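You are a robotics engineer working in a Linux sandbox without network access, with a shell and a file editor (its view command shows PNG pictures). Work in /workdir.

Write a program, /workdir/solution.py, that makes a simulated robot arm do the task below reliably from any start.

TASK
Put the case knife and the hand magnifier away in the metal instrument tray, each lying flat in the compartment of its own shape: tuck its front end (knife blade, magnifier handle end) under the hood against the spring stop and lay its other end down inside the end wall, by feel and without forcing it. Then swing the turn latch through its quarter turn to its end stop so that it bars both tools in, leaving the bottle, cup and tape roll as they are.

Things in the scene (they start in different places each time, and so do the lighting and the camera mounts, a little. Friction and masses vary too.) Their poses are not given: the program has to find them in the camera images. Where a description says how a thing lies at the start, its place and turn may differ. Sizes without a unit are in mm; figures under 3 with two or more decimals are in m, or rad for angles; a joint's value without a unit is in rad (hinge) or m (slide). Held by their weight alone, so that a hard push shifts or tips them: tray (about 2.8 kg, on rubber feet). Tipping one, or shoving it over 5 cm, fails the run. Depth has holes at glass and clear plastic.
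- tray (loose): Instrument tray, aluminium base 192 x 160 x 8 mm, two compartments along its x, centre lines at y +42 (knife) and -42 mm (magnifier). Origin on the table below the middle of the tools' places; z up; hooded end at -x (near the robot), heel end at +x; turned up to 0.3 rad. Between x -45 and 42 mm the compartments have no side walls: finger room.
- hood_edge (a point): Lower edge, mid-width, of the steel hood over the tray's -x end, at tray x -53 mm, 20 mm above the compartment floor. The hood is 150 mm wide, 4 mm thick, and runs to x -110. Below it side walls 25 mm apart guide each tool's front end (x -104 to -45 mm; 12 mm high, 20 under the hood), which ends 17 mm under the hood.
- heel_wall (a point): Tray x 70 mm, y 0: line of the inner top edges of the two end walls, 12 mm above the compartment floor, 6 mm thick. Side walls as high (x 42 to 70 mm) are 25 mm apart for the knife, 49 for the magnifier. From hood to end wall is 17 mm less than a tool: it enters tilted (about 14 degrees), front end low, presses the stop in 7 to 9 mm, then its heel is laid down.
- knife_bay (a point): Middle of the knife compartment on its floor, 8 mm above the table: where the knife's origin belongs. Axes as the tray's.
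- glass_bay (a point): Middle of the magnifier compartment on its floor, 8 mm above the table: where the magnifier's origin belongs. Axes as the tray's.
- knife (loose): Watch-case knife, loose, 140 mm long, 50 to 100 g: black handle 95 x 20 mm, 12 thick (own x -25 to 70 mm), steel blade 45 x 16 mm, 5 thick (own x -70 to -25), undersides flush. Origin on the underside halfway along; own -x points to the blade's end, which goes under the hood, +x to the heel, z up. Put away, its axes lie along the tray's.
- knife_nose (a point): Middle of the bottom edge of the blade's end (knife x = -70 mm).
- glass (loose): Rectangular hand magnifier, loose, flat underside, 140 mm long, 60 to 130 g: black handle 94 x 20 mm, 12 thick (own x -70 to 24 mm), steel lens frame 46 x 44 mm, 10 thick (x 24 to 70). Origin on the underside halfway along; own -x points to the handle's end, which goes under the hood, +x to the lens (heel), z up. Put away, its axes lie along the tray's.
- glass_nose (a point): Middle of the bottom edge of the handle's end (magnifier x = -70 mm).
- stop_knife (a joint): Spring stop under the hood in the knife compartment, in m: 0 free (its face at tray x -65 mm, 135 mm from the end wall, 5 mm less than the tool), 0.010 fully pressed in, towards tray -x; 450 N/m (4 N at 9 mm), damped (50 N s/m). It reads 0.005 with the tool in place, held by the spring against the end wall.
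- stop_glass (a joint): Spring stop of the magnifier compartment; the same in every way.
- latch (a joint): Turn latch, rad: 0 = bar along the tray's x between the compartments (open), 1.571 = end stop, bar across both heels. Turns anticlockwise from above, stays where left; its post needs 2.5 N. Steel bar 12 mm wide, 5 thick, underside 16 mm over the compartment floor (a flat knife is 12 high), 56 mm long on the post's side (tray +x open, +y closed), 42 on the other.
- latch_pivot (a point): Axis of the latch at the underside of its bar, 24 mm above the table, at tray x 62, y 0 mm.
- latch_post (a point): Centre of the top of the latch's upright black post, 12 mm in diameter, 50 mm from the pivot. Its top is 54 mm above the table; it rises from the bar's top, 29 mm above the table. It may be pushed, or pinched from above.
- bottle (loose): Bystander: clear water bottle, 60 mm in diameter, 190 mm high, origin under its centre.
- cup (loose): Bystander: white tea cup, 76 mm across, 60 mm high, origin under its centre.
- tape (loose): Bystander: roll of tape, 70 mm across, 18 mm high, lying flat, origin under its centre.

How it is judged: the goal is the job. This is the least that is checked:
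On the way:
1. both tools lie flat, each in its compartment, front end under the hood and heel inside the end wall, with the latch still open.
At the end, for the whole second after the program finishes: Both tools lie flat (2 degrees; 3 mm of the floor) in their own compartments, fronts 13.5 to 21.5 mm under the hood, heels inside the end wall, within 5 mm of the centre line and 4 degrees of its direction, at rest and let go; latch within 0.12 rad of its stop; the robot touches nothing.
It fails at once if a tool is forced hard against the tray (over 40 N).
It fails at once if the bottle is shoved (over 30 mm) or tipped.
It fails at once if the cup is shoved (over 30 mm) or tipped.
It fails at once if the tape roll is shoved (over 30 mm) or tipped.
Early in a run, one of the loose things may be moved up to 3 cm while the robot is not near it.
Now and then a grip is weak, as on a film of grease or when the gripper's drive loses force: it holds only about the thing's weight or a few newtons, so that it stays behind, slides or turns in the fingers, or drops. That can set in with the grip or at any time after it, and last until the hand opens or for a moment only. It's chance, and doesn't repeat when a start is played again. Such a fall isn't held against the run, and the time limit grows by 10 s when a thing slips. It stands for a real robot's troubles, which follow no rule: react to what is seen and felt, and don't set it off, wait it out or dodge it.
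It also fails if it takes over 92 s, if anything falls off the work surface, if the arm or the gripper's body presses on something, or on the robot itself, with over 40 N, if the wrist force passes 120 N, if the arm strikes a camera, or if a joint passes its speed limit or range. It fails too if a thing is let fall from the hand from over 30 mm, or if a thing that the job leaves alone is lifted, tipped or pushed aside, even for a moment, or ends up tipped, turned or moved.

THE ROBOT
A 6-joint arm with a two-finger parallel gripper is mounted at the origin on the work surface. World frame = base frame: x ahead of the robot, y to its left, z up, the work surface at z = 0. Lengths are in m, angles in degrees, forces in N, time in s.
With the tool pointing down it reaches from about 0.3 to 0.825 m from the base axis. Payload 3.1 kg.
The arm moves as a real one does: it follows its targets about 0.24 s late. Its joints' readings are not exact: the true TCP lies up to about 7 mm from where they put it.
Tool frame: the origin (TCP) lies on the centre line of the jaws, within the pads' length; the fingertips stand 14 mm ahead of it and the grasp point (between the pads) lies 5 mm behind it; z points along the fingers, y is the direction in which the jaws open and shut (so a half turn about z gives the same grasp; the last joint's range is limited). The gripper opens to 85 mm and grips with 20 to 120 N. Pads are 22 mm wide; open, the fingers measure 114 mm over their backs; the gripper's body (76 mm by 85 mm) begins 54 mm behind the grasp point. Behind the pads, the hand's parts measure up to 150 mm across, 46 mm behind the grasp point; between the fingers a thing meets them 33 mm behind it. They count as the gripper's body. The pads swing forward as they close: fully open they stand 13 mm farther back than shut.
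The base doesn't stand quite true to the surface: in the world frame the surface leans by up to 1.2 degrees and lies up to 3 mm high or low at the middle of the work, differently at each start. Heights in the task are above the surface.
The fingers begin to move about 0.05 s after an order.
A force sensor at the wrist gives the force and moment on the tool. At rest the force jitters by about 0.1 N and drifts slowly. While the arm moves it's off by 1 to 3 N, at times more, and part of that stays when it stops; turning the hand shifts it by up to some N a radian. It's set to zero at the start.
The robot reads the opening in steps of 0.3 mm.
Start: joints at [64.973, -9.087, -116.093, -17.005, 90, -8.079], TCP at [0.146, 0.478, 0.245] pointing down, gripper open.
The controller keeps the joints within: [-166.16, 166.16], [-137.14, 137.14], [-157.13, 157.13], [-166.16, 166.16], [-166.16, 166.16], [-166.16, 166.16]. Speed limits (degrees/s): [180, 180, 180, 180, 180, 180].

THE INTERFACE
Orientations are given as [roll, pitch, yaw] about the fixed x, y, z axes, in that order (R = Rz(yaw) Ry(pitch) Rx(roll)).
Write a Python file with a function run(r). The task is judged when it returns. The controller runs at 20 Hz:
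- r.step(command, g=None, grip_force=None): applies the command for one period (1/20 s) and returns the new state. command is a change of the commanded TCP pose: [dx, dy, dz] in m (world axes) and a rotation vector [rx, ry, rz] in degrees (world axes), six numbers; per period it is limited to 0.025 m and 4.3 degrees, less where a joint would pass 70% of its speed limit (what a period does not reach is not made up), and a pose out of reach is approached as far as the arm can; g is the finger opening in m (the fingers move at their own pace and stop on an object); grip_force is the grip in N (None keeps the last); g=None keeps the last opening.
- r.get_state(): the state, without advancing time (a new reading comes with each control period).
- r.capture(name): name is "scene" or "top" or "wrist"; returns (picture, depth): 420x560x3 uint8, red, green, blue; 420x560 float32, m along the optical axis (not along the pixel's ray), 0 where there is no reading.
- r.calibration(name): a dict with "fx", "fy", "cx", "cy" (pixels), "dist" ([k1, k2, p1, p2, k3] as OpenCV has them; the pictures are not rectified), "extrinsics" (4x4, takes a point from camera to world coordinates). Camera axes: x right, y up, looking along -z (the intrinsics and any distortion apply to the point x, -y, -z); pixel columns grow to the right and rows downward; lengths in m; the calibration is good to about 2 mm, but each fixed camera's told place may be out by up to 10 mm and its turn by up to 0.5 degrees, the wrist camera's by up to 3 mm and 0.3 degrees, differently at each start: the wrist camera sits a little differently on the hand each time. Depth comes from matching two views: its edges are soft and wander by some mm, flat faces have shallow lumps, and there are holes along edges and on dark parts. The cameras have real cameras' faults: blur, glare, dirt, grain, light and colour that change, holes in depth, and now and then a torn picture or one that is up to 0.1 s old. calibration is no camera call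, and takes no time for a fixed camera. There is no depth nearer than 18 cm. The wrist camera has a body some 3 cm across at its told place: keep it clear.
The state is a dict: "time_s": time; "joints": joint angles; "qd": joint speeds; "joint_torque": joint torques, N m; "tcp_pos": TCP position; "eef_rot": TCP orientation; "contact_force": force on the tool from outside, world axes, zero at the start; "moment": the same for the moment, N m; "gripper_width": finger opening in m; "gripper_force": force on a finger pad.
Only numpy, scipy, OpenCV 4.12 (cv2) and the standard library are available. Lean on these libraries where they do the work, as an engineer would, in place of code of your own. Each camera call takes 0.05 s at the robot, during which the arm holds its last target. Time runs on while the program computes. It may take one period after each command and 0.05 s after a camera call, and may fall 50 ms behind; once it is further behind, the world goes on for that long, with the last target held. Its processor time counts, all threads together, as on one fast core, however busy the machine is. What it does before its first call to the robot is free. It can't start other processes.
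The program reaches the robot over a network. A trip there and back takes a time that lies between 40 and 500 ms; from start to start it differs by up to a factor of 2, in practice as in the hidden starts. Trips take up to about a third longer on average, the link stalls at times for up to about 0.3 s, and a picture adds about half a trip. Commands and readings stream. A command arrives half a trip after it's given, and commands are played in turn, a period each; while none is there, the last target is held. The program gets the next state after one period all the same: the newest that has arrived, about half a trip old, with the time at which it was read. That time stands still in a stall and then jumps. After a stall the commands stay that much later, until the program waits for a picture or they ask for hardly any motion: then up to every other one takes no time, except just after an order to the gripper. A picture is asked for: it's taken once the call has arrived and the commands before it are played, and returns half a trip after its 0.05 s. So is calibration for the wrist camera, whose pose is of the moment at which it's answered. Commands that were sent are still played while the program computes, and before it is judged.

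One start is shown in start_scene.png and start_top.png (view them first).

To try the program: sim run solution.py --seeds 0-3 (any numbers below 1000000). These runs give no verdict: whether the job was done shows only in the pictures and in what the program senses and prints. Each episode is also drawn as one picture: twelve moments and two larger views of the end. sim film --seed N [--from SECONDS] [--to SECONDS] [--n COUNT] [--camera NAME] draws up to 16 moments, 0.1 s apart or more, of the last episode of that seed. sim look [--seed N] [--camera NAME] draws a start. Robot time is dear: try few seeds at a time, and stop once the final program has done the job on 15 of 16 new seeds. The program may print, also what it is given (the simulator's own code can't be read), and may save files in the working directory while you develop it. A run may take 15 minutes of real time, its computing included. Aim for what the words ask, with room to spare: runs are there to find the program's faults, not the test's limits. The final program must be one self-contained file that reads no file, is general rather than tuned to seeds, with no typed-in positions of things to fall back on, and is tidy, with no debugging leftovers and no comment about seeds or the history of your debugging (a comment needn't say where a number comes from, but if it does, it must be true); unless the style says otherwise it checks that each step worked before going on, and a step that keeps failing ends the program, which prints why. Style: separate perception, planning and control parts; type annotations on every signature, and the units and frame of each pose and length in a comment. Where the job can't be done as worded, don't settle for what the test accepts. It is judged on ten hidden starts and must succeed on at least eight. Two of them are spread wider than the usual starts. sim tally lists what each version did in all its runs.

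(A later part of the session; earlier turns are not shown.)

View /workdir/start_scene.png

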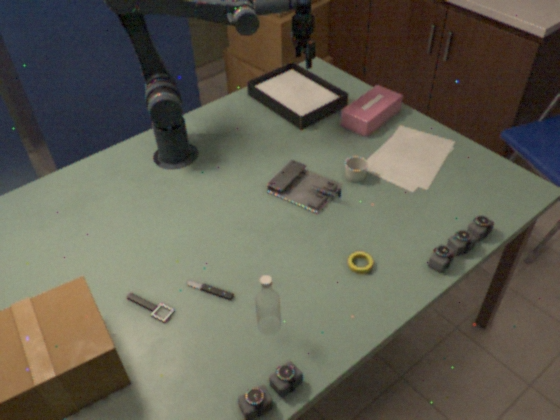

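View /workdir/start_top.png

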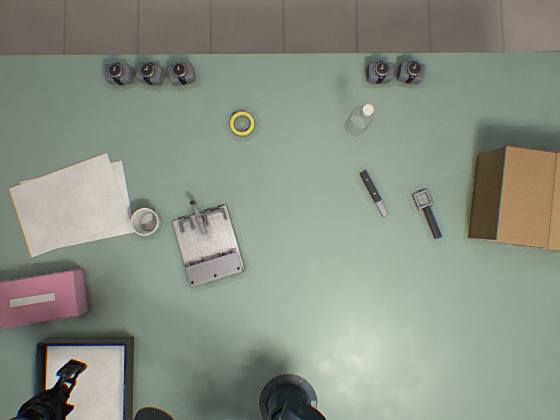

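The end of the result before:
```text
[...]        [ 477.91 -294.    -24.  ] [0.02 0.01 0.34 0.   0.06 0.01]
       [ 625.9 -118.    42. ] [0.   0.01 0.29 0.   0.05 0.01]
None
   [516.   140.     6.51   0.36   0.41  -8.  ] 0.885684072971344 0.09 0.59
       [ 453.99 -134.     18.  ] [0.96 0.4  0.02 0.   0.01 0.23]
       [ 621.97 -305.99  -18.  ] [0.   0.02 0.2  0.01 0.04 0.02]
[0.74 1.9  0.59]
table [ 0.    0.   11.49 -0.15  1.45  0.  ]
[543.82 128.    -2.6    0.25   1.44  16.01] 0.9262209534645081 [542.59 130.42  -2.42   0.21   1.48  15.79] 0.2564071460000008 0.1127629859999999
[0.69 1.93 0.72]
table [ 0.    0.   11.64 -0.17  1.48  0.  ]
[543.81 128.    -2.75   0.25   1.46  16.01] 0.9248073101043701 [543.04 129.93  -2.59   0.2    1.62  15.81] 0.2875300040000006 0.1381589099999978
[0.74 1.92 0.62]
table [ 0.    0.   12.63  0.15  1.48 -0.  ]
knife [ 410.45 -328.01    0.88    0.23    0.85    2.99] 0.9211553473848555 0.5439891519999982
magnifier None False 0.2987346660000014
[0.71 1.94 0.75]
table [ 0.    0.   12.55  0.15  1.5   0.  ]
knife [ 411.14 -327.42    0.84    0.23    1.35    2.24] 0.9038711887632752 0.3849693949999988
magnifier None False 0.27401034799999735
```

```bash
cd /workdir; cat > rec.py <<'E'

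# ---------------- development recorder ----------------
import pickle as _pk, time as _tm, traceback as _tb
class _Rec:
    def __init__(s,r): s.r=r; s.steps=[]; s.shots=[]; s.notes=[]; s.cal={}
    def step(s,c,g=None,grip_force=None):
        st=s.r.step(c,g=g,grip_force=grip_force); s.steps.append((np.array(c,float),g,st,_ARM[0].target.copy() if _ARM else None)); return st
    def get_state(s): return s.r.get_state()
    def capture(s,n):
        im,d=s.r.capture(n); s.shots.append(dict(name=n,im=im,d=d,state=s.r.get_state(),k=len(s.steps),mount=getattr(_ARM[0],'mount',None) if _ARM else None)); return im,d
    def calibration(s,n):
        c=s.r.calibration(n); s.cal[n]=c; return c
_ARM=[]
_init=Arm.__init__
def _i(self,*a,**k):
    _init(self,*a,**k); _ARM[:]=[self]
Arm.__init__=_i
_run=run
def run(r):
    R=_Rec(r)
    try: _run(R)
    except Exception: print(_tb.format_exc())
    tag='%d'%(_tm.time_ns()//1000000%10**9)
    print('log',tag,'end',r.get_state()['time_s'])
    with open('/workdir/data/r_%s.pkl'%tag,'wb') as f: _pk.dump(dict(steps=R.steps,shots=R.shots,cal=R.cal),f)
E
cat > probe1.py <<'E'

DOWN=pose(roll=180)
def sh(T): return None if T is None else np.r_[T[:3,3]*1000,angles(T)].round(2)
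class Arm:
    def __init__(s,r):
        s.r=r; s.state=r.get_state(); s.target=s.hand(); s.optics=r.calibration('wrist'); s.mount=inv(s.hand())@s.optics['extrinsics']
    def hand(s): return pose(*s.state['tcp_pos'],*s.state['eef_rot'])
    def step(s,T=None,g=None,f=None):
        T=s.target if T is None else T
        d=difference(s.target,T); s.target=T; s.state=s.r.step(d.tolist(),g=g,grip_force=f)
    def move(s,T,t,smooth=True):
        A=s.target;d=difference(A,T)
        for u in np.linspace(0,1,int(t*20)+1)[1:]:
            s.step(moved(A,d*(u*u*(3-2*u) if smooth else u)))
    def wait(s,t,g=None,f=None):
        for _ in range(int(t*20)): s.step(g=g,f=f)
    def look(s):
        im,d=s.r.capture('wrist'); s.state=s.r.get_state(); return View(im,d,s.optics,s.hand()@s.mount)
    def force(s,n=5):
        F=[]
        for _ in range(n): s.step();F.append(s.state['contact_force'])
        return np.mean(F,0)
def run(r):
    a=Arm(r)
    c=r.calibration('top'); v=View(*r.capture('top'),c,c['extrinsics'])
    F=find_table(v,np.eye(4),(.02,.01,.006,.004));T,sc=match_tray(v,F,WORK_AREA);b=dark_bars(v,F,WORK_AREA,6)
    tool=MAGNIFIER
    bar=max(b,key=lambda x:lens_share(v,tool_at(tool,x,0)));G=tool_at(tool,bar,0)
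    a.move(G@pose(.015,0,.12)@DOWN,2.8);a.wait(1.2);print('err',difference(a.target,a.hand()));a.target=a.hand()
    w=a.look();sft=camera_shift(w,a.hand(),a.state['gripper_width']);print('shift',sft)
    if sft is not None: a.mount=pose(*sft)@a.mount
    w=a.look();F=find_table(w,F,(.01,.005,.003,.002,.0015))
    p=apply(inv(F),G[:3,3]);G=find_tool(w,F,tool,(p[0]-.09,p[0]+.07,p[1]-.07,p[1]+.07));print('tool',sh(G),sh(inv(F)@G))
    l=sh(inv(F)@G);G=F@pose(l[0]/1000,l[1]/1000,yaw=l[5])
    a.step(g=.04)
    a.move(G@pose(.006,0,.014+.005)@DOWN,1.3);a.wait(.8);f0=a.force();print('touch k',a.state['time_s'])
    for i in range(80):
        a.step(pose(z=-.0002)@a.target)
        print(sh(inv(G)@a.target)[2],sh(inv(G)@a.hand())[:3],(a.state['contact_force']-f0).round(1))
        if a.state['contact_force'][2]-f0[2]>8:break
    for i in range(12):
        a.step();print(sh(inv(G)@a.target)[2],sh(inv(G)@a.hand())[:3],(a.state['contact_force']-f0).round(1))
    grip=pose(.006,0,.014+.002)@DOWN
    a.move(G@grip,.4);a.wait(.5);a.look();a.step(g=0,f=40)
    for i in range(16): a.step();print(a.state['gripper_width'],a.state['gripper_force'],(a.state['contact_force']-f0).round(1))
    grip=inv(G)@a.hand();print('grip',sh(grip));grip=pose(grip[0,3],0,grip[2,3])@DOWN
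    a.look()
    a.move(pose(z=.07)@a.target,.8)
    a.move(T@pose(-.035,tool.bay_y*.6,.09)@DOWN,1.6);a.wait(.8)
    w=a.look();F=find_table(w,F,(.005,.003,.002,.0015));p=apply(inv(F),T[:3,3]);T,sc=match_tray(w,F,grown((p[0],p[0],p[1],p[1]),.05));T=fit_tray(w,T);print('tray',sc,sh(T))
    H=lambda x,z,t:T@pose(x,tool.bay_y,FLOOR+z,pitch=-t)@pose(.07)@grip
    a.move(H(-.04,.02,8.5),1.);a.move(H(-.04,.002,8.5),.6);a.wait(.6);a.look();f0=a.force();m0=a.state['moment']
    def show():
        n=inv(T)@a.hand()@inv(grip)@pose(-.07);c=inv(T)@a.target@inv(grip)@pose(-.07)
        print(sh(c)[[0,2,4]],sh(n),((a.state['contact_force']-f0)@T[:3,:3]).round(1),((a.state['moment']-m0)@T[:3,:3]).round(2))
    for x in np.r_[np.arange(-.04,-.061,-.001),np.arange(-.061,-.079,-.0004)]:
        a.step(H(x,.002,8.5));show()
        if (a.state['contact_force']-f0)@T[:3,0]>10:break
    for i in range(12):a.step();show()
    a.move(H(-.072,.002,8.5),.4)
    for i in range(12):a.step();show()
    a.look()
    for t in np.linspace(8.5,0,25):a.step(H(-.072,.002,t));show()
    for i in range(8):a.step();show()
    for z in np.arange(.002,-.004,-.0002):
        a.step(H(-.072,z,0));show()
        if (a.state['contact_force']-f0)@T[:3,2]>6:break
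    for i in range(6):a.step();show()
    a.step(g=.034);a.wait(.6);a.move(T@pose(-.03,tool.bay_y*.6,.11)@DOWN,1.);a.step(g=.085);a.wait(.8);w=a.look()
    T=fit_tray(w,T);print('tray',sh(T));G,sc=fit_tool(w,tool,T@pose(0,tool.bay_y,FLOOR));print(sh(inv(T)@G),sc)
E
cat part1.py probe1.py rec.py > dev.py; sim run dev.py --seeds 1
```

```text
seed 1: ran (29.32 s, 1.02 s of it while the program computed)
  peaks (forces smoothed over 0.04 s; joint_speed as a share of its limit): {'wrist_N': 27.84, 'joint_speed': 0.3}
  printed:
    err [ 0.00364986  0.00061254  0.00173236 -0.17995951 -0.46212374 -0.25741999]
    shift [0.00065488 0.00189645 0.00080325]
    tool [ 5.3321e+02 -1.1418e+02 -2.3000e+00  3.8000e-01  1.2900e+00  1.5540e+01] [ 5.3337e+02 -1.1419e+02  7.0000e-02 -1.0000e-02 -1.8000e-01  1.5530e+01]
    touch k 7.5583
    18.8 [ 6.01 -0.03 19.02] [-0.   0.1 -0.1]
    18.6 [ 6.   -0.04 19.02] [-0.1  0.   0. ]
    18.4 [ 6.   -0.03 19.01] [ 0.1  0.1 -0. ]
    18.2 [ 5.99 -0.02 18.96] [ 0.1 -0.2  0.2]
    18.0 [ 5.94  0.02 18.83] [-0.   0.2  0.2]
    17.8 [ 5.92  0.02 18.68] [-0.1  0.1 -0.1]
    17.6 [ 6.04 -0.06 18.68] [ 0.1 -0.   0.1]
    17.4 [ 6.07 -0.08 18.56] [0.2 0.2 0.1]
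    17.2 [ 6.04 -0.05 18.33] [-0.1  0.1  0.1]
    17.0 [ 6.06 -0.07 18.18] [-0.1  0.3  0.1]
    16.8 [ 6.06 -0.05 17.98] [0.1 0.1 0. ]
    16.6 [ 6.07 -0.07 17.78] [ 0.3  0.1 -0.1]
    16.4 [ 6.07 -0.07 17.59] [ 0.   0.3 -0.2]
    16.2 [ 6.09 -0.08 17.41] [-0.  0. -0.]
    16.0 [ 6.08 -0.08 17.2 ] [-0.2  0.3  0.1]
    15.8 [ 6.09 -0.09 17.01] [-0.  -0.  -0.1]
    15.6 [ 6.1  -0.09 16.82] [0.1 0.  0.1]
    15.4 [ 6.11 -0.08 16.62] [ 0.   0.1 -0.1]
    15.2 [ 6.12 -0.09 16.42] [ 0.  0. -0.]
    15.0 [ 6.12 -0.09 16.22] [-0.1  0.1 -0.1]
    14.8 [ 6.14 -0.09 16.03] [-0.1  0.3 -0.1]
    14.6 [ 6.15 -0.1  15.83] [-0.2  0.1 -0.1]
    14.4 [ 6.15 -0.11 15.63] [-0.1 -0.  -0.1]
    14.2 [ 6.15 -0.11 15.43] [ 0.1  0.1 -0. ]
    14.0 [ 6.17 -0.11 15.24] [ 0.1  0.1 -0. ]
    13.8 [ 6.17 -0.11 15.04] [-0.1 -0.1  0. ]
    13.6 [ 6.18 -0.11 14.84] [-0.3  0.  -0.2]
    13.4 [ 6.19 -0.11 14.64] [-0.2  0.1 -0.1]
    13.2 [ 6.2  -0.12 14.44] [-0.3  0.1 -0.2]
    13.0 [ 6.22 -0.12 14.25] [ 0.1 -0.  -0.2]
    12.8 [ 6.2  -0.12 14.04] [ 0.2 -0.1  0. ]
    12.6 [ 5.98  0.04 13.64] [-0.1  0.1  0.1]
    12.4 [ 5.85  0.13 13.28] [-0.   0.1  0.1]
    12.2 [ 5.91  0.1  13.13] [0.1 0.1 0.1]
    12.0 [ 5.91  0.1  12.94] [ 0.1  0.2 -0.1]
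    11.8 [ 5.93  0.06 12.79] [-1.4  0.4  1.6]
    11.6 [ 5.97  0.04 12.75] [-3.1  1.4  3.4]
    11.4 [ 6.04  0.03 12.72] [-4.5  1.7  5.5]
    11.2 [ 6.07 -0.02 12.7 ] [-7.3  2.4  8.6]
    11.2 [ 6.08 -0.03 12.67] [-10.3   3.3  12.1]
    11.2 [ 6.11 -0.04 12.66] [-13.2   4.   14.8]
    11.2 [ 6.21 -0.08 12.66] [-11.7   2.9  13.6]
    11.2 [ 6.24 -0.11 12.64] [-14.9   4.1  18. ]
    11.2 [ 6.25 -0.11 12.63] [-16.    4.1  18.6]
    11.2 [ 6.26 -0.11 12.63] [-16.9   4.4  19.6]
    11.2 [ 6.28 -0.13 12.63] [-17.2   4.2  19.7]
    11.2 [ 6.29 -0.13 12.63] [-17.7   4.4  20.6]
    11.2 [ 6.28 -0.12 12.62] [-17.7   4.4  20.4]
    11.2 [ 6.29 -0.13 12.62] [-17.8   4.5  20.7]
    11.2 [ 6.28 -0.14 12.63] [-17.9   4.5  20.8]
    11.2 [ 6.3  -0.12 12.63] [-18.    4.5  20.9]
    0.040131 0.0 [-0.   0.2 -0.2]
    0.034125 0.0 [ 0.1  0.1 -0.2]
    0.026754000000000003 0.0 [-0.   0.1 -0.3]
    0.019383 17.34089344739914 [-4.1  0.2  8.1]
    0.018564 43.128477931022644 [ 0.2 -0.5 -0.2]
    0.018564 43.19693684577942 [ 0.  -0.2 -1.4]
    0.018564 43.327959179878235 [-0.2 -0.2 -0.1]
    0.018564 43.26204299926758 [ 0.1 -0.1 -0.3]
    0.018564 43.26391518115997 [ 0.2 -0.  -0.2]
    0.018564 43.26074302196503 [ 0.1  0.  -0.3]
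    0.018564 43.26294779777527 [ 0.2 -0.  -0.2]
    0.018564 43.26168894767761 [ 0.2 -0.  -0.3]
    0.018564 43.262672424316406 [ 0.1 -0.1 -0.2]
    0.018564 43.26128304004669 [ 0.2 -0.  -0.3]
    0.018564 43.26224863529205 [ 0.1 -0.  -0.3]
    0.018564 43.2621967792511 [ 0.2 -0.1 -0.2]
    grip [ 5.7800e+00 -2.4000e-01  1.6010e+01  1.7999e+02 -0.0000e+00 -4.0000e-02]
    tray 0.8428250551223755 [ 5.4294e+02  1.2781e+02 -2.9200e+00  2.1000e-01  1.5100e+00  1.5950e+01]
    [-40.   10.   -8.5] [-3.981e+01 -4.208e+01  1.015e+01 -0.000e+00 -8.520e+00 -1.000e-02] [ 0.  -0.1  0. ] [-0.01  0.01 -0.02]
    [-41.   10.   -8.5] [-3.981e+01 -4.207e+01  1.015e+01 -0.000e+00 -8.520e+00 -1.000e-02] [-0. -0. -0.] [-0.01  0.02 -0.01]
    [-42.   10.   -8.5] [-39.8  -42.07  10.16  -0.    -8.53  -0.  ] [ 0.  -0.1 -0. ] [-0.    0.01 -0.01]
    [-43.   10.   -8.5] [-3.982e+01 -4.208e+01  1.014e+01 -0.000e+00 -8.520e+00 -1.000e-02] [ 0.1 -0.1 -0.1] [-0.    0.03 -0.02]
    [-44.   10.   -8.5] [-39.81 -42.08  10.16  -0.    -8.53  -0.  ] [-0.1  0.1  0. ] [-0.01  0.   -0.01]
    [-45.   10.   -8.5] [-3.969e+01 -4.212e+01  1.023e+01 -1.000e-02 -8.560e+00  1.000e-02] [-0.3  0.1  0. ] [-0.    0.03 -0.02]
    [-46.   10.   -8.5] [-3.941e+01 -4.225e+01  1.050e+01 -3.000e-02 -8.630e+00  2.000e-02] [-0.2  0.2  0.4] [ 0.01  0.01 -0.01]
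    [-47.   10.   -8.5] [-3.981e+01 -4.253e+01  1.032e+01 -4.000e-02 -8.640e+00  0.000e+00] [-0.1 -0.1  0.6] [-0.02 -0.02 -0.  ]
    [-48.   10.   -8.5] [-4.140e+01 -4.249e+01  9.130e+00 -3.000e-02 -8.480e+00 -1.000e-02] [-0.1 -0.  -0.4] [-0.01  0.02 -0.02]
    [-49.   10.   -8.5] [-4.316e+01 -4.230e+01  8.040e+00  1.000e-02 -8.330e+00 -2.000e-02] [-0.1 -0.6  0.3] [ 0.    0.05 -0.02]
    [-50.   10.   -8.5] [-4.419e+01 -4.229e+01  8.120e+00  0.000e+00 -8.340e+00 -2.000e-02] [ 0.  -0.3  1. ] [-0.02  0.01 -0.01]
    [-51.   10.   -8.5] [-4.519e+01 -4.221e+01  8.370e+00  2.000e-02 -8.360e+00 -2.000e-02] [ 0.1 -0.1  0.1] [-0.01  0.   -0.02]
    [-52.   10.   -8.5] [-4.633e+01 -4.213e+01  8.510e+00  2.000e-02 -8.360e+00 -2.000e-02] [0.3 0.2 0.1] [-0.    0.01 -0.01]
    [-53.   10.   -8.5] [-4.733e+01 -4.211e+01  8.790e+00  2.000e-02 -8.390e+00 -2.000e-02] [-0.1 -0.5  0.3] [ 0.    0.01 -0.02]
    [-54.   10.   -8.5] [-4.825e+01 -4.210e+01  9.130e+00  1.000e-02 -8.420e+00 -1.000e-02] [ 0.2 -0.2 -0.2] [-0.01  0.02 -0.02]
    [-55.   10.   -8.5] [-4.921e+01 -4.209e+01  9.380e+00  1.000e-02 -8.450e+00 -1.000e-02] [-0.1  0.  -0.3] [-0.01  0.01 -0.01]
    [-56.   10.   -8.5] [-5.019e+01 -4.208e+01  9.570e+00  1.000e-02 -8.460e+00 -1.000e-02] [-0.1 -0.  -0.3] [-0.02  0.01 -0.02]
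    [-57.   10.   -8.5] [-5.117e+01 -4.207e+01  9.720e+00  0.000e+00 -8.480e+00 -1.000e-02] [ 0.  -0.1 -0.3] [-0.01  0.01 -0.02]
    [-58.   10.   -8.5] [-5.216e+01 -4.208e+01  9.850e+00  0.000e+00 -8.490e+00 -1.000e-02] [-0.2 -0.7 -0.7] [-0.01  0.02 -0.01]
    [-59.   10.   -8.5] [-5.316e+01 -4.206e+01  9.910e+00  0.000e+00 -8.490e+00 -1.000e-02] [-0.3 -0.3 -0.1] [-0.01  0.01 -0.01]
    [-60.   10.   -8.5] [-5.415e+01 -4.205e+01  9.970e+00  0.000e+00 -8.500e+00 -1.000e-02] [ 0.4 -0.5  0.2] [-0.    0.01 -0.01]
    [-61.   10.   -8.5] [-5.516e+01 -4.205e+01  1.000e+01  0.000e+00 -8.500e+00 -1.000e-02] [ 0.1 -0.3 -0.5] [-0.01  0.01 -0.01]
    [-61.4  10.   -8.5] [-5.615e+01 -4.204e+01  1.003e+01  0.000e+00 -8.510e+00 -1.000e-02] [ 0.  -0.1 -0.4] [-0.01  0.01 -0.01]
    [-61.8  10.   -8.5] [-5.716e+01 -4.204e+01  1.004e+01  0.000e+00 -8.510e+00 -1.000e-02] [ 0.3 -0.7 -0.3] [-0.    0.01 -0.02]
    [-62.2  10.   -8.5] [-5.815e+01 -4.204e+01  1.004e+01  0.000e+00 -8.510e+00 -1.000e-02] [-0.  -0.5  0. ] [-0.    0.02 -0.02]
    [-62.6  10.   -8.5] [-5.904e+01 -4.204e+01  1.005e+01  0.000e+00 -8.510e+00 -1.000e-02] [ 0. -0.  0.] [-0.    0.03 -0.03]
    [-63.   10.   -8.5] [-5.982e+01 -4.204e+01  1.005e+01  0.000e+00 -8.510e+00 -1.000e-02] [-0.1 -0.2 -0.4] [ 0.01  0.02 -0.01]
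    [-63.4  10.   -8.5] [-6.049e+01 -4.203e+01  1.004e+01  0.000e+00 -8.510e+00 -1.000e-02] [-0.2 -0.3  0.1] [-0.    0.02 -0.  ]
    [-63.8  10.   -8.5] [-6.108e+01 -4.203e+01  1.004e+01  0.000e+00 -8.510e+00 -1.000e-02] [-0.3 -0.1 -0. ] [-0.01  0.02 -0.02]
    [-64.2  10.   -8.5] [-6.160e+01 -4.203e+01  1.005e+01  0.000e+00 -8.510e+00 -1.000e-02] [-0.4 -0.4  0.1] [-0.01  0.02 -0.02]
    [-64.6  10.   -8.5] [-6.208e+01 -4.203e+01  1.005e+01  0.000e+00 -8.510e+00 -1.000e-02] [-0.3 -0.4 -0.1] [-0.    0.02 -0.  ]
    [-65.   10.   -8.5] [-6.254e+01 -4.202e+01  1.004e+01  0.000e+00 -8.510e+00 -1.000e-02] [ 0.3 -0.6 -0.1] [-0.01  0.   -0.01]
    [-65.4  10.   -8.5] [-6.292e+01 -4.202e+01  1.008e+01  1.000e-02 -8.520e+00 -1.000e-02] [ 0.4 -0.2 -0.3] [-0.01 -0.09 -0.01]
    [-65.8  10.   -8.5] [-63.28 -42.02  10.15   0.    -8.53  -0.  ] [ 0.6 -0.1 -0.3] [-0.   -0.12 -0.  ]
    [-66.2  10.   -8.5] [-63.69 -42.02  10.14   0.    -8.53  -0.  ] [ 0.9 -0.1 -0.3] [-0.02 -0.16 -0.02]
    [-66.6  10.   -8.5] [-64.08 -42.    10.16   0.    -8.53  -0.  ] [ 0.9 -0.1 -0.3] [-0.02 -0.21 -0.01]
    [-67.   10.   -8.5] [-64.47 -42.01  10.17   0.    -8.53  -0.  ] [ 1.   0.  -0.3] [-0.   -0.22 -0.01]
    [-67.4  10.   -8.5] [-64.87 -42.01  10.17   0.    -8.54  -0.  ] [ 1.2  0.  -0.6] [-0.01 -0.27 -0.01]
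    [-67.8  10.   -8.5] [-65.27 -42.    10.17   0.    -8.54  -0.  ] [ 1.3  0.  -0.2] [-0.01 -0.29 -0.02]
    [-68.2  10.   -8.5] [-6.567e+01 -4.200e+01  1.018e+01  1.000e-02 -8.540e+00 -0.000e+00] [ 1.8  0.2 -0.1] [-0.01 -0.34 -0.01]
    [-68.6  10.   -8.5] [-6.605e+01 -4.200e+01  1.020e+01  1.000e-02 -8.540e+00 -0.000e+00] [ 2.1 -0.1 -0.3] [-0.03 -0.37  0.  ]
    [-69.   10.   -8.5] [-6.644e+01 -4.198e+01  1.020e+01  2.000e-02 -8.540e+00  0.000e+00] [ 2.  -0.2 -0.6] [-0.03 -0.4  -0.  ]
    [-69.4  10.   -8.5] [-6.683e+01 -4.197e+01  1.020e+01  2.000e-02 -8.550e+00 -0.000e+00] [ 2.4 -0.4 -0.4] [-0.03 -0.44 -0.01]
    [-69.8  10.   -8.5] [-6.722e+01 -4.195e+01  1.020e+01  3.000e-02 -8.550e+00 -0.000e+00] [ 2.3 -0.4 -0.5] [-0.06 -0.47 -0.01]
    [-70.2  10.   -8.5] [-6.762e+01 -4.195e+01  1.021e+01  3.000e-02 -8.550e+00 -0.000e+00] [ 3.  -0.3 -0.8] [-0.08 -0.5  -0.01]
    [-70.6  10.   -8.5] [-6.801e+01 -4.195e+01  1.021e+01  3.000e-02 -8.550e+00 -0.000e+00] [ 2.9 -0.4 -0.5] [-0.07 -0.54  0.01]
    [-71.   10.   -8.5] [-6.840e+01 -4.194e+01  1.022e+01  3.000e-02 -8.550e+00 -1.000e-02] [ 2.9 -0.6 -0.3] [-0.08 -0.57 -0.  ]
    [-71.4  10.   -8.5] [-6.879e+01 -4.193e+01  1.023e+01  4.000e-02 -8.560e+00 -0.000e+00] [ 2.9 -0.7 -0.5] [-0.09 -0.61  0.  ]
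    [-71.8  10.   -8.5] [-6.919e+01 -4.192e+01  1.023e+01  4.000e-02 -8.560e+00 -0.000e+00] [ 3.2 -0.7 -0.4] [-0.1  -0.64 -0.  ]
    [-72.2  10.   -8.5] [-6.959e+01 -4.192e+01  1.023e+01  4.000e-02 -8.560e+00 -0.000e+00] [ 3.7 -0.8  0. ] [-0.11 -0.67  0.01]
    [-72.6  10.   -8.5] [-6.998e+01 -4.190e+01  1.023e+01  4.000e-02 -8.560e+00 -0.000e+00] [ 3.6 -0.8 -0.4] [-0.12 -0.71  0.01]
    [-73.   10.   -8.5] [-7.038e+01 -4.190e+01  1.023e+01  5.000e-02 -8.560e+00 -0.000e+00] [ 3.6 -1.  -0.3] [-0.13 -0.74  0.01]
    [-73.4  10.   -8.5] [-7.077e+01 -4.189e+01  1.023e+01  5.000e-02 -8.560e+00 -1.000e-02] [ 3.8 -1.  -0.3] [-0.13 -0.78  0.  ]
    [-73.8  10.   -8.5] [-7.116e+01 -4.187e+01  1.024e+01  5.000e-02 -8.560e+00 -0.000e+00] [ 3.8 -1.4 -0.5] [-0.15 -0.81  0.01]
    [-74.2  10.   -8.5] [-7.156e+01 -4.186e+01  1.024e+01  5.000e-02 -8.560e+00 -0.000e+00] [ 4.2 -1.1 -0.4] [-0.16 -0.83  0.02]
    [-74.6  10.   -8.5] [-7.195e+01 -4.185e+01  1.024e+01  6.000e-02 -8.570e+00 -0.000e+00] [ 4.6 -0.7 -0.2] [-0.17 -0.88  0.01]
    [-75.   10.   -8.5] [-7.234e+01 -4.184e+01  1.024e+01  6.000e-02 -8.570e+00  1.000e-02] [ 4.7 -1.  -0.2] [-0.18 -0.91  0.01]
    [-75.4  10.   -8.5] [-72.71 -41.83  10.23   0.08  -8.57   0.09] [ 4.9 -1.1 -0.2] [-0.18 -0.94  0.01]
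    [-75.8  10.   -8.5] [-72.89 -41.83  10.37   0.08  -8.61   0.17] [ 6.8 -1.  -0.9] [-0.18 -1.3   0.  ]
    [-76.2  10.   -8.5] [-72.96 -41.84  10.64   0.08  -8.67   0.17] [ 8.3 -0.8 -1.3] [-0.16 -1.64  0.01]
    [-76.6  10.   -8.5] [-7.303e+01 -4.184e+01  1.089e+01  7.000e-02 -8.720e+00  1.700e-01] [ 9.8 -1.2 -1.7] [-0.17 -1.98  0.01]
    [-77.   10.   -8.5] [-7.326e+01 -4.181e+01  1.104e+01  7.000e-02 -8.750e+00  1.600e-01] [ 9.8 -0.7 -1.5] [-0.12 -1.95 -0.02]
    [-77.4  10.   -8.5] [-73.82 -41.7   10.87   0.08  -8.72   0.15] [ 8.9 -0.4 -1.5] [-0.09 -1.84 -0.02]
    [-77.8  10.   -8.5] [-74.25 -41.67  10.84   0.08  -8.71   0.19] [ 9.1 -0.4 -1.3] [-0.05 -1.86 -0.03]
    [-78.2  10.   -8.5] [-7.457e+01 -4.165e+01  1.091e+01  7.000e-02 -8.720e+00  1.900e-01] [ 9.5 -0.3 -1.2] [-0.02 -1.91 -0.04]
    [-78.6  10.   -8.5] [-7.497e+01 -4.161e+01  1.091e+01  7.000e-02 -8.720e+00  1.900e-01] [ 9.2  0.  -1.6] [-0.01 -1.89 -0.04]
    [-78.6  10.   -8.5] [-75.39 -41.57  10.87   0.08  -8.72   0.19] [ 9.3  0.3 -1.3] [ 0.02 -1.89 -0.04]
    [-78.6  10.   -8.5] [-75.79 -41.53  10.88   0.08  -8.72   0.2 ] [ 9.1  0.  -1.4] [ 0.05 -1.9  -0.04]
    [-78.6  10.   -8.5] [-76.17 -41.51  10.89   0.08  -8.72   0.2 ] [ 9.6  0.4 -1.3] [ 0.05 -1.9  -0.06]
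    [-78.6  10.   -8.5] [-76.5  -41.49  10.88   0.08  -8.72   0.2 ] [ 9.4  0.2 -1.2] [ 0.06 -1.89 -0.07]
    [-78.6  10.   -8.5] [-76.75 -41.47  10.88   0.08  -8.72   0.19] [ 9.4  0.2 -1.3] [ 0.08 -1.9  -0.05]
    [-78.6  10.   -8.5] [-76.93 -41.45  10.88   0.08  -8.72   0.18] [ 9.6  0.4 -1.2] [ 0.06 -1.89 -0.06]
    [-78.6  10.   -8.5] [-77.06 -41.43  10.9    0.08  -8.72   0.17] [ 9.6  0.2 -1.2] [ 0.07 -1.91 -0.07]
    [-78.6  10.   -8.5] [-77.15 -41.42  10.88   0.08  -8.72   0.16] [ 9.4  0.3 -1.3] [ 0.07 -1.9  -0.06]
    [-78.6  10.   -8.5] [-77.2  -41.43  10.89   0.08  -8.72   0.16] [ 9.6  0.3 -1.4] [ 0.07 -1.91 -0.07]
    [-78.6  10.   -8.5] [-77.24 -41.42  10.89   0.08  -8.72   0.15] [ 9.5  0.3 -1.4] [ 0.06 -1.9  -0.07]
    [-78.6  10.   -8.5] [-77.27 -41.41  10.89   0.08  -8.72   0.15] [ 9.6  0.2 -1.4] [ 0.06 -1.91 -0.05]
    [-78.6  10.   -8.5] [-77.28 -41.41  10.9    0.08  -8.72   0.15] [ 9.6  0.4 -1.4] [ 0.05 -1.91 -0.07]
    [-72.   10.   -8.5] [-7.698e+01 -4.164e+01  1.107e+01  6.000e-02 -8.730e+00  1.000e-01] [ 3.8  0.2 -1.2] [ 0.03 -0.79 -0.04]
    [-72.   10.   -8.5] [-7.603e+01 -4.191e+01  1.170e+01  2.000e-02 -8.830e+00  1.100e-01] [3.  0.4 0.5] [ 0.01 -0.58 -0.03]
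    [-72.   10.   -8.5] [-7.505e+01 -4.217e+01  1.184e+01  3.000e-02 -8.820e+00  1.100e-01] [2.4 0.  0.3] [ 0.09 -0.55 -0.05]
    [-72.   10.   -8.5] [-7.428e+01 -4.236e+01  1.170e+01  4.000e-02 -8.780e+00  1.100e-01] [2.3 0.  0.3] [ 0.11 -0.49 -0.05]
    [-72.   10.   -8.5] [-7.362e+01 -4.258e+01  1.150e+01  4.000e-02 -8.750e+00  1.000e-01] [ 2.7 -0.   0.3] [ 0.05 -0.45 -0.02]
    [-72.   10.   -8.5] [-7.315e+01 -4.274e+01  1.128e+01  3.000e-02 -8.710e+00  4.000e-02] [2.3 0.2 0.5] [ 0.04 -0.43 -0.04]
    [-72.   10.   -8.5] [-7.285e+01 -4.289e+01  1.100e+01  3.000e-02 -8.670e+00  0.000e+00] [2.7 0.2 0.5] [ 0.04 -0.44 -0.04]
    [-72.   10.   -8.5] [-7.266e+01 -4.299e+01  1.076e+01  2.000e-02 -8.630e+00 -3.000e-02] [ 2.6 -0.   0.7] [ 0.01 -0.43 -0.03]
    [-72.   10.   -8.5] [-7.252e+01 -4.305e+01  1.056e+01  2.000e-02 -8.600e+00 -5.000e-02] [2.6 0.2 0.9] [ 0.01 -0.42 -0.03]
    [-72.   10.   -8.5] [-7.243e+01 -4.309e+01  1.039e+01  2.000e-02 -8.570e+00 -7.000e-02] [2.4 0.1 0.7] [ 0.01 -0.42 -0.03]
    [-72.   10.   -8.5] [-7.237e+01 -4.311e+01  1.027e+01  1.000e-02 -8.550e+00 -8.000e-02] [ 2.3 -0.1  0.4] [-0.02 -0.41 -0.02]
    [-72.   10.   -8.5] [-7.231e+01 -4.295e+01  1.017e+01 -1.000e-02 -8.530e+00 -6.000e-02] [ 2.1 -0.1  0.1] [-0.09 -0.43 -0.  ]
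    [-72.   10.   -8.5] [-7.219e+01 -4.238e+01  9.950e+00 -0.000e+00 -8.500e+00 -2.000e-02] [ 2.2 -0.4  0.3] [-0.13 -0.44  0.  ]
    [-72.    10.    -8.15] [-7.215e+01 -4.228e+01  9.950e+00 -0.000e+00 -8.500e+00 -1.000e-02] [ 2.1 -0.4  0.3] [-0.12 -0.43 -0.01]
    [-72.    10.    -7.79] [-7.212e+01 -4.218e+01  9.950e+00 -0.000e+00 -8.500e+00 -1.000e-02] [ 2.2 -0.5  0.3] [-0.11 -0.42  0.  ]
    [-72.    10.    -7.44] [-72.13 -42.12   9.92   0.    -8.47   0.  ] [ 2.2 -0.5  0.2] [-0.11 -0.43  0.  ]
    [-72.    10.    -7.08] [-7.213e+01 -4.199e+01  9.850e+00  2.000e-02 -8.390e+00  1.000e-02] [ 2.1 -0.8  0.1] [-0.11 -0.42 -0.  ]
    [-72.    10.    -6.73] [-7.215e+01 -4.200e+01  9.780e+00  1.000e-02 -8.240e+00  3.000e-02] [ 2.2 -0.4  0.2] [-0.05 -0.41 -0.  ]
    [-72.    10.    -6.37] [-7.218e+01 -4.195e+01  9.670e+00  2.000e-02 -8.030e+00 -1.000e-02] [ 1.6 -0.3  0.6] [-0.06 -0.42 -0.01]
    [-72.    10.    -6.02] [-7.219e+01 -4.189e+01  9.550e+00  2.000e-02 -7.780e+00 -1.000e-02] [ 1.7 -0.4  0.3] [-0.06 -0.42 -0.02]
    [-72.    10.    -5.67] [-7.224e+01 -4.186e+01  9.400e+00  3.000e-02 -7.500e+00 -1.000e-02] [ 2.2 -0.   0.4] [-0.03 -0.41 -0.02]
    [-72.    10.    -5.31] [-7.227e+01 -4.183e+01  9.270e+00  3.000e-02 -7.180e+00 -1.000e-02] [ 1.8 -0.3  0.2] [-0.03 -0.42 -0.03]
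    [-72.    10.    -4.96] [-7.232e+01 -4.183e+01  9.140e+00  4.000e-02 -6.850e+00 -1.000e-02] [ 2.2 -0.5  0.8] [-0.03 -0.42 -0.02]
    [-72.   10.   -4.6] [-7.238e+01 -4.182e+01  9.010e+00  4.000e-02 -6.510e+00 -1.000e-02] [ 2.3 -0.4  0.4] [-0.02 -0.42 -0.04]
    [-72.    10.    -4.25] [-7.242e+01 -4.181e+01  8.930e+00  4.000e-02 -6.160e+00 -1.000e-02] [2.3 0.1 0.4] [-0.02 -0.42 -0.02]
    [-72.   10.   -3.9] [-7.244e+01 -4.182e+01  8.870e+00  4.000e-02 -5.810e+00 -1.000e-02] [ 2.3 -0.3  0.4] [-0.03 -0.42 -0.02]
    [-72.    10.    -3.54] [-7.247e+01 -4.182e+01  8.830e+00  4.000e-02 -5.460e+00 -1.000e-02] [2.8 0.3 0.7] [-0.   -0.42 -0.02]
    [-72.    10.    -3.19] [-7.248e+01 -4.183e+01  8.820e+00  4.000e-02 -5.110e+00 -1.000e-02] [ 2.5 -0.   0.5] [-0.01 -0.41 -0.02]
    [-72.    10.    -2.83] [-7.248e+01 -4.184e+01  8.820e+00  4.000e-02 -4.760e+00 -1.000e-02] [ 2.  -0.1  0.4] [-0.01 -0.42 -0.03]
    [-72.    10.    -2.48] [-7.232e+01 -4.189e+01  9.020e+00  3.000e-02 -4.440e+00 -1.000e-02] [0.8 0.3 2.6] [ 0.01 -0.38 -0.03]
    [-72.    10.    -2.12] [-7.198e+01 -4.195e+01  9.360e+00  2.000e-02 -4.150e+00 -1.000e-02] [0.4 0.1 4.3] [ 0.04 -0.41 -0.02]
    [-72.    10.    -1.77] [-7.170e+01 -4.203e+01  9.690e+00  1.000e-02 -3.850e+00 -1.000e-02] [-0.2  0.4  5.3] [ 0.05 -0.41 -0.02]
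    [-72.    10.    -1.42] [-7.142e+01 -4.211e+01  1.003e+01 -0.000e+00 -3.550e+00 -1.000e-02] [-0.4 -0.1  6.9] [ 0.05 -0.41 -0.01]
    [-72.    10.    -1.06] [-7.113e+01 -4.219e+01  1.039e+01 -2.000e-02 -3.250e+00 -1.000e-02] [-1.4 -0.4  8.3] [ 0.07 -0.39 -0.02]
    [-72.    10.    -0.71] [-7.082e+01 -4.227e+01  1.076e+01 -3.000e-02 -2.960e+00 -1.000e-02] [-2.   0.3  9.2] [ 0.06 -0.39 -0.01]
    [-72.    10.    -0.35] [-7.057e+01 -4.236e+01  1.114e+01 -5.000e-02 -2.650e+00 -1.000e-02] [-2.2  0.2 10.2] [ 0.09 -0.28 -0.01]
    [-72.  10.   0.] [-7.031e+01 -4.246e+01  1.151e+01 -7.000e-02 -2.350e+00 -1.000e-02] [-1.9  0.2 11.3] [ 0.09 -0.19 -0.03]
    [-72.  10.   0.] [-7.007e+01 -4.256e+01  1.191e+01 -9.000e-02 -2.050e+00 -1.000e-02] [-2.6  0.4 11.7] [ 0.09 -0.16 -0.02]
    [-72.  10.   0.] [-6.987e+01 -4.263e+01  1.229e+01 -1.000e-01 -1.740e+00 -1.000e-02] [-3.2  0.5 12.4] [ 0.09 -0.09 -0.02]
    [-72.  10.   0.] [-6.965e+01 -4.271e+01  1.267e+01 -1.100e-01 -1.450e+00 -1.000e-02] [-3.5  0.7 12.2] [ 0.09 -0.02  0.01]
    [-72.  10.   0.] [-6.949e+01 -4.278e+01  1.300e+01 -1.300e-01 -1.200e+00 -1.000e-02] [-3.1  0.5 13. ] [ 0.06 -0.03 -0.01]
    [-72.  10.   0.] [-69.37 -42.81  13.24  -0.14  -1.01  -0.  ] [-1.7  0.2 12.1] [ 0.03 -0.24  0.04]
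    [-72.  10.   0.] [-69.32 -42.84  13.4   -0.14  -0.86   0.  ] [-3.   0.5 13. ] [ 0.09  0.01 -0.03]
    [-72.  10.   0.] [-6.929e+01 -4.288e+01  1.353e+01 -1.500e-01 -7.600e-01  2.000e-02] [-3.5  0.5 13.5] [ 0.08  0.04 -0.03]
    [-72.  10.   0.] [-6.926e+01 -4.291e+01  1.362e+01 -1.500e-01 -6.900e-01  2.000e-02] [-3.8  0.3 13.9] [ 0.11  0.07 -0.04]
    [-72.  10.   0.] [-6.924e+01 -4.286e+01  1.369e+01 -1.500e-01 -6.500e-01 -1.000e-02] [-3.9  0.4 14.1] [0.1  0.08 0.01]
    [-72.  10.   0.] [-6.922e+01 -4.287e+01  1.372e+01 -1.500e-01 -6.200e-01 -1.000e-02] [-3.9  0.3 13.9] [ 0.1   0.07 -0.  ]
    [-72.  10.   0.] [-6.921e+01 -4.286e+01  1.375e+01 -1.500e-01 -5.900e-01 -1.000e-02] [-3.9  0.3 14.1] [0.08 0.07 0.  ]
    [-72.  10.   0.] [-6.920e+01 -4.288e+01  1.377e+01 -1.500e-01 -5.800e-01 -1.000e-02] [-3.7  0.4 14.2] [0.09 0.05 0.  ]
    [-72.  10.   0.] [-6.920e+01 -4.287e+01  1.379e+01 -1.500e-01 -5.700e-01 -1.000e-02] [-3.9  0.5 14.2] [ 0.09  0.08 -0.01]
    [-72.  10.   0.] [-6.920e+01 -4.288e+01  1.379e+01 -1.600e-01 -5.600e-01 -1.000e-02] [-4.   0.4 14.2] [ 0.1   0.08 -0.01]
    [-72.  10.   0.] [-6.919e+01 -4.287e+01  1.381e+01 -1.600e-01 -5.600e-01 -1.000e-02] [-4.1  0.4 14.3] [ 0.09  0.09 -0.01]
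    tray [ 5.3965e+02  1.2694e+02 -2.8300e+00  2.4000e-01  1.6100e+00  1.5200e+01]
    [  5.75 -42.86  14.38  -0.09  -5.13   0.96] 0.916030534351145
    log 221130210 end 27.9917
seed 1 drawn, picture: /workdir/pics/film_16_1.png
1 run
```

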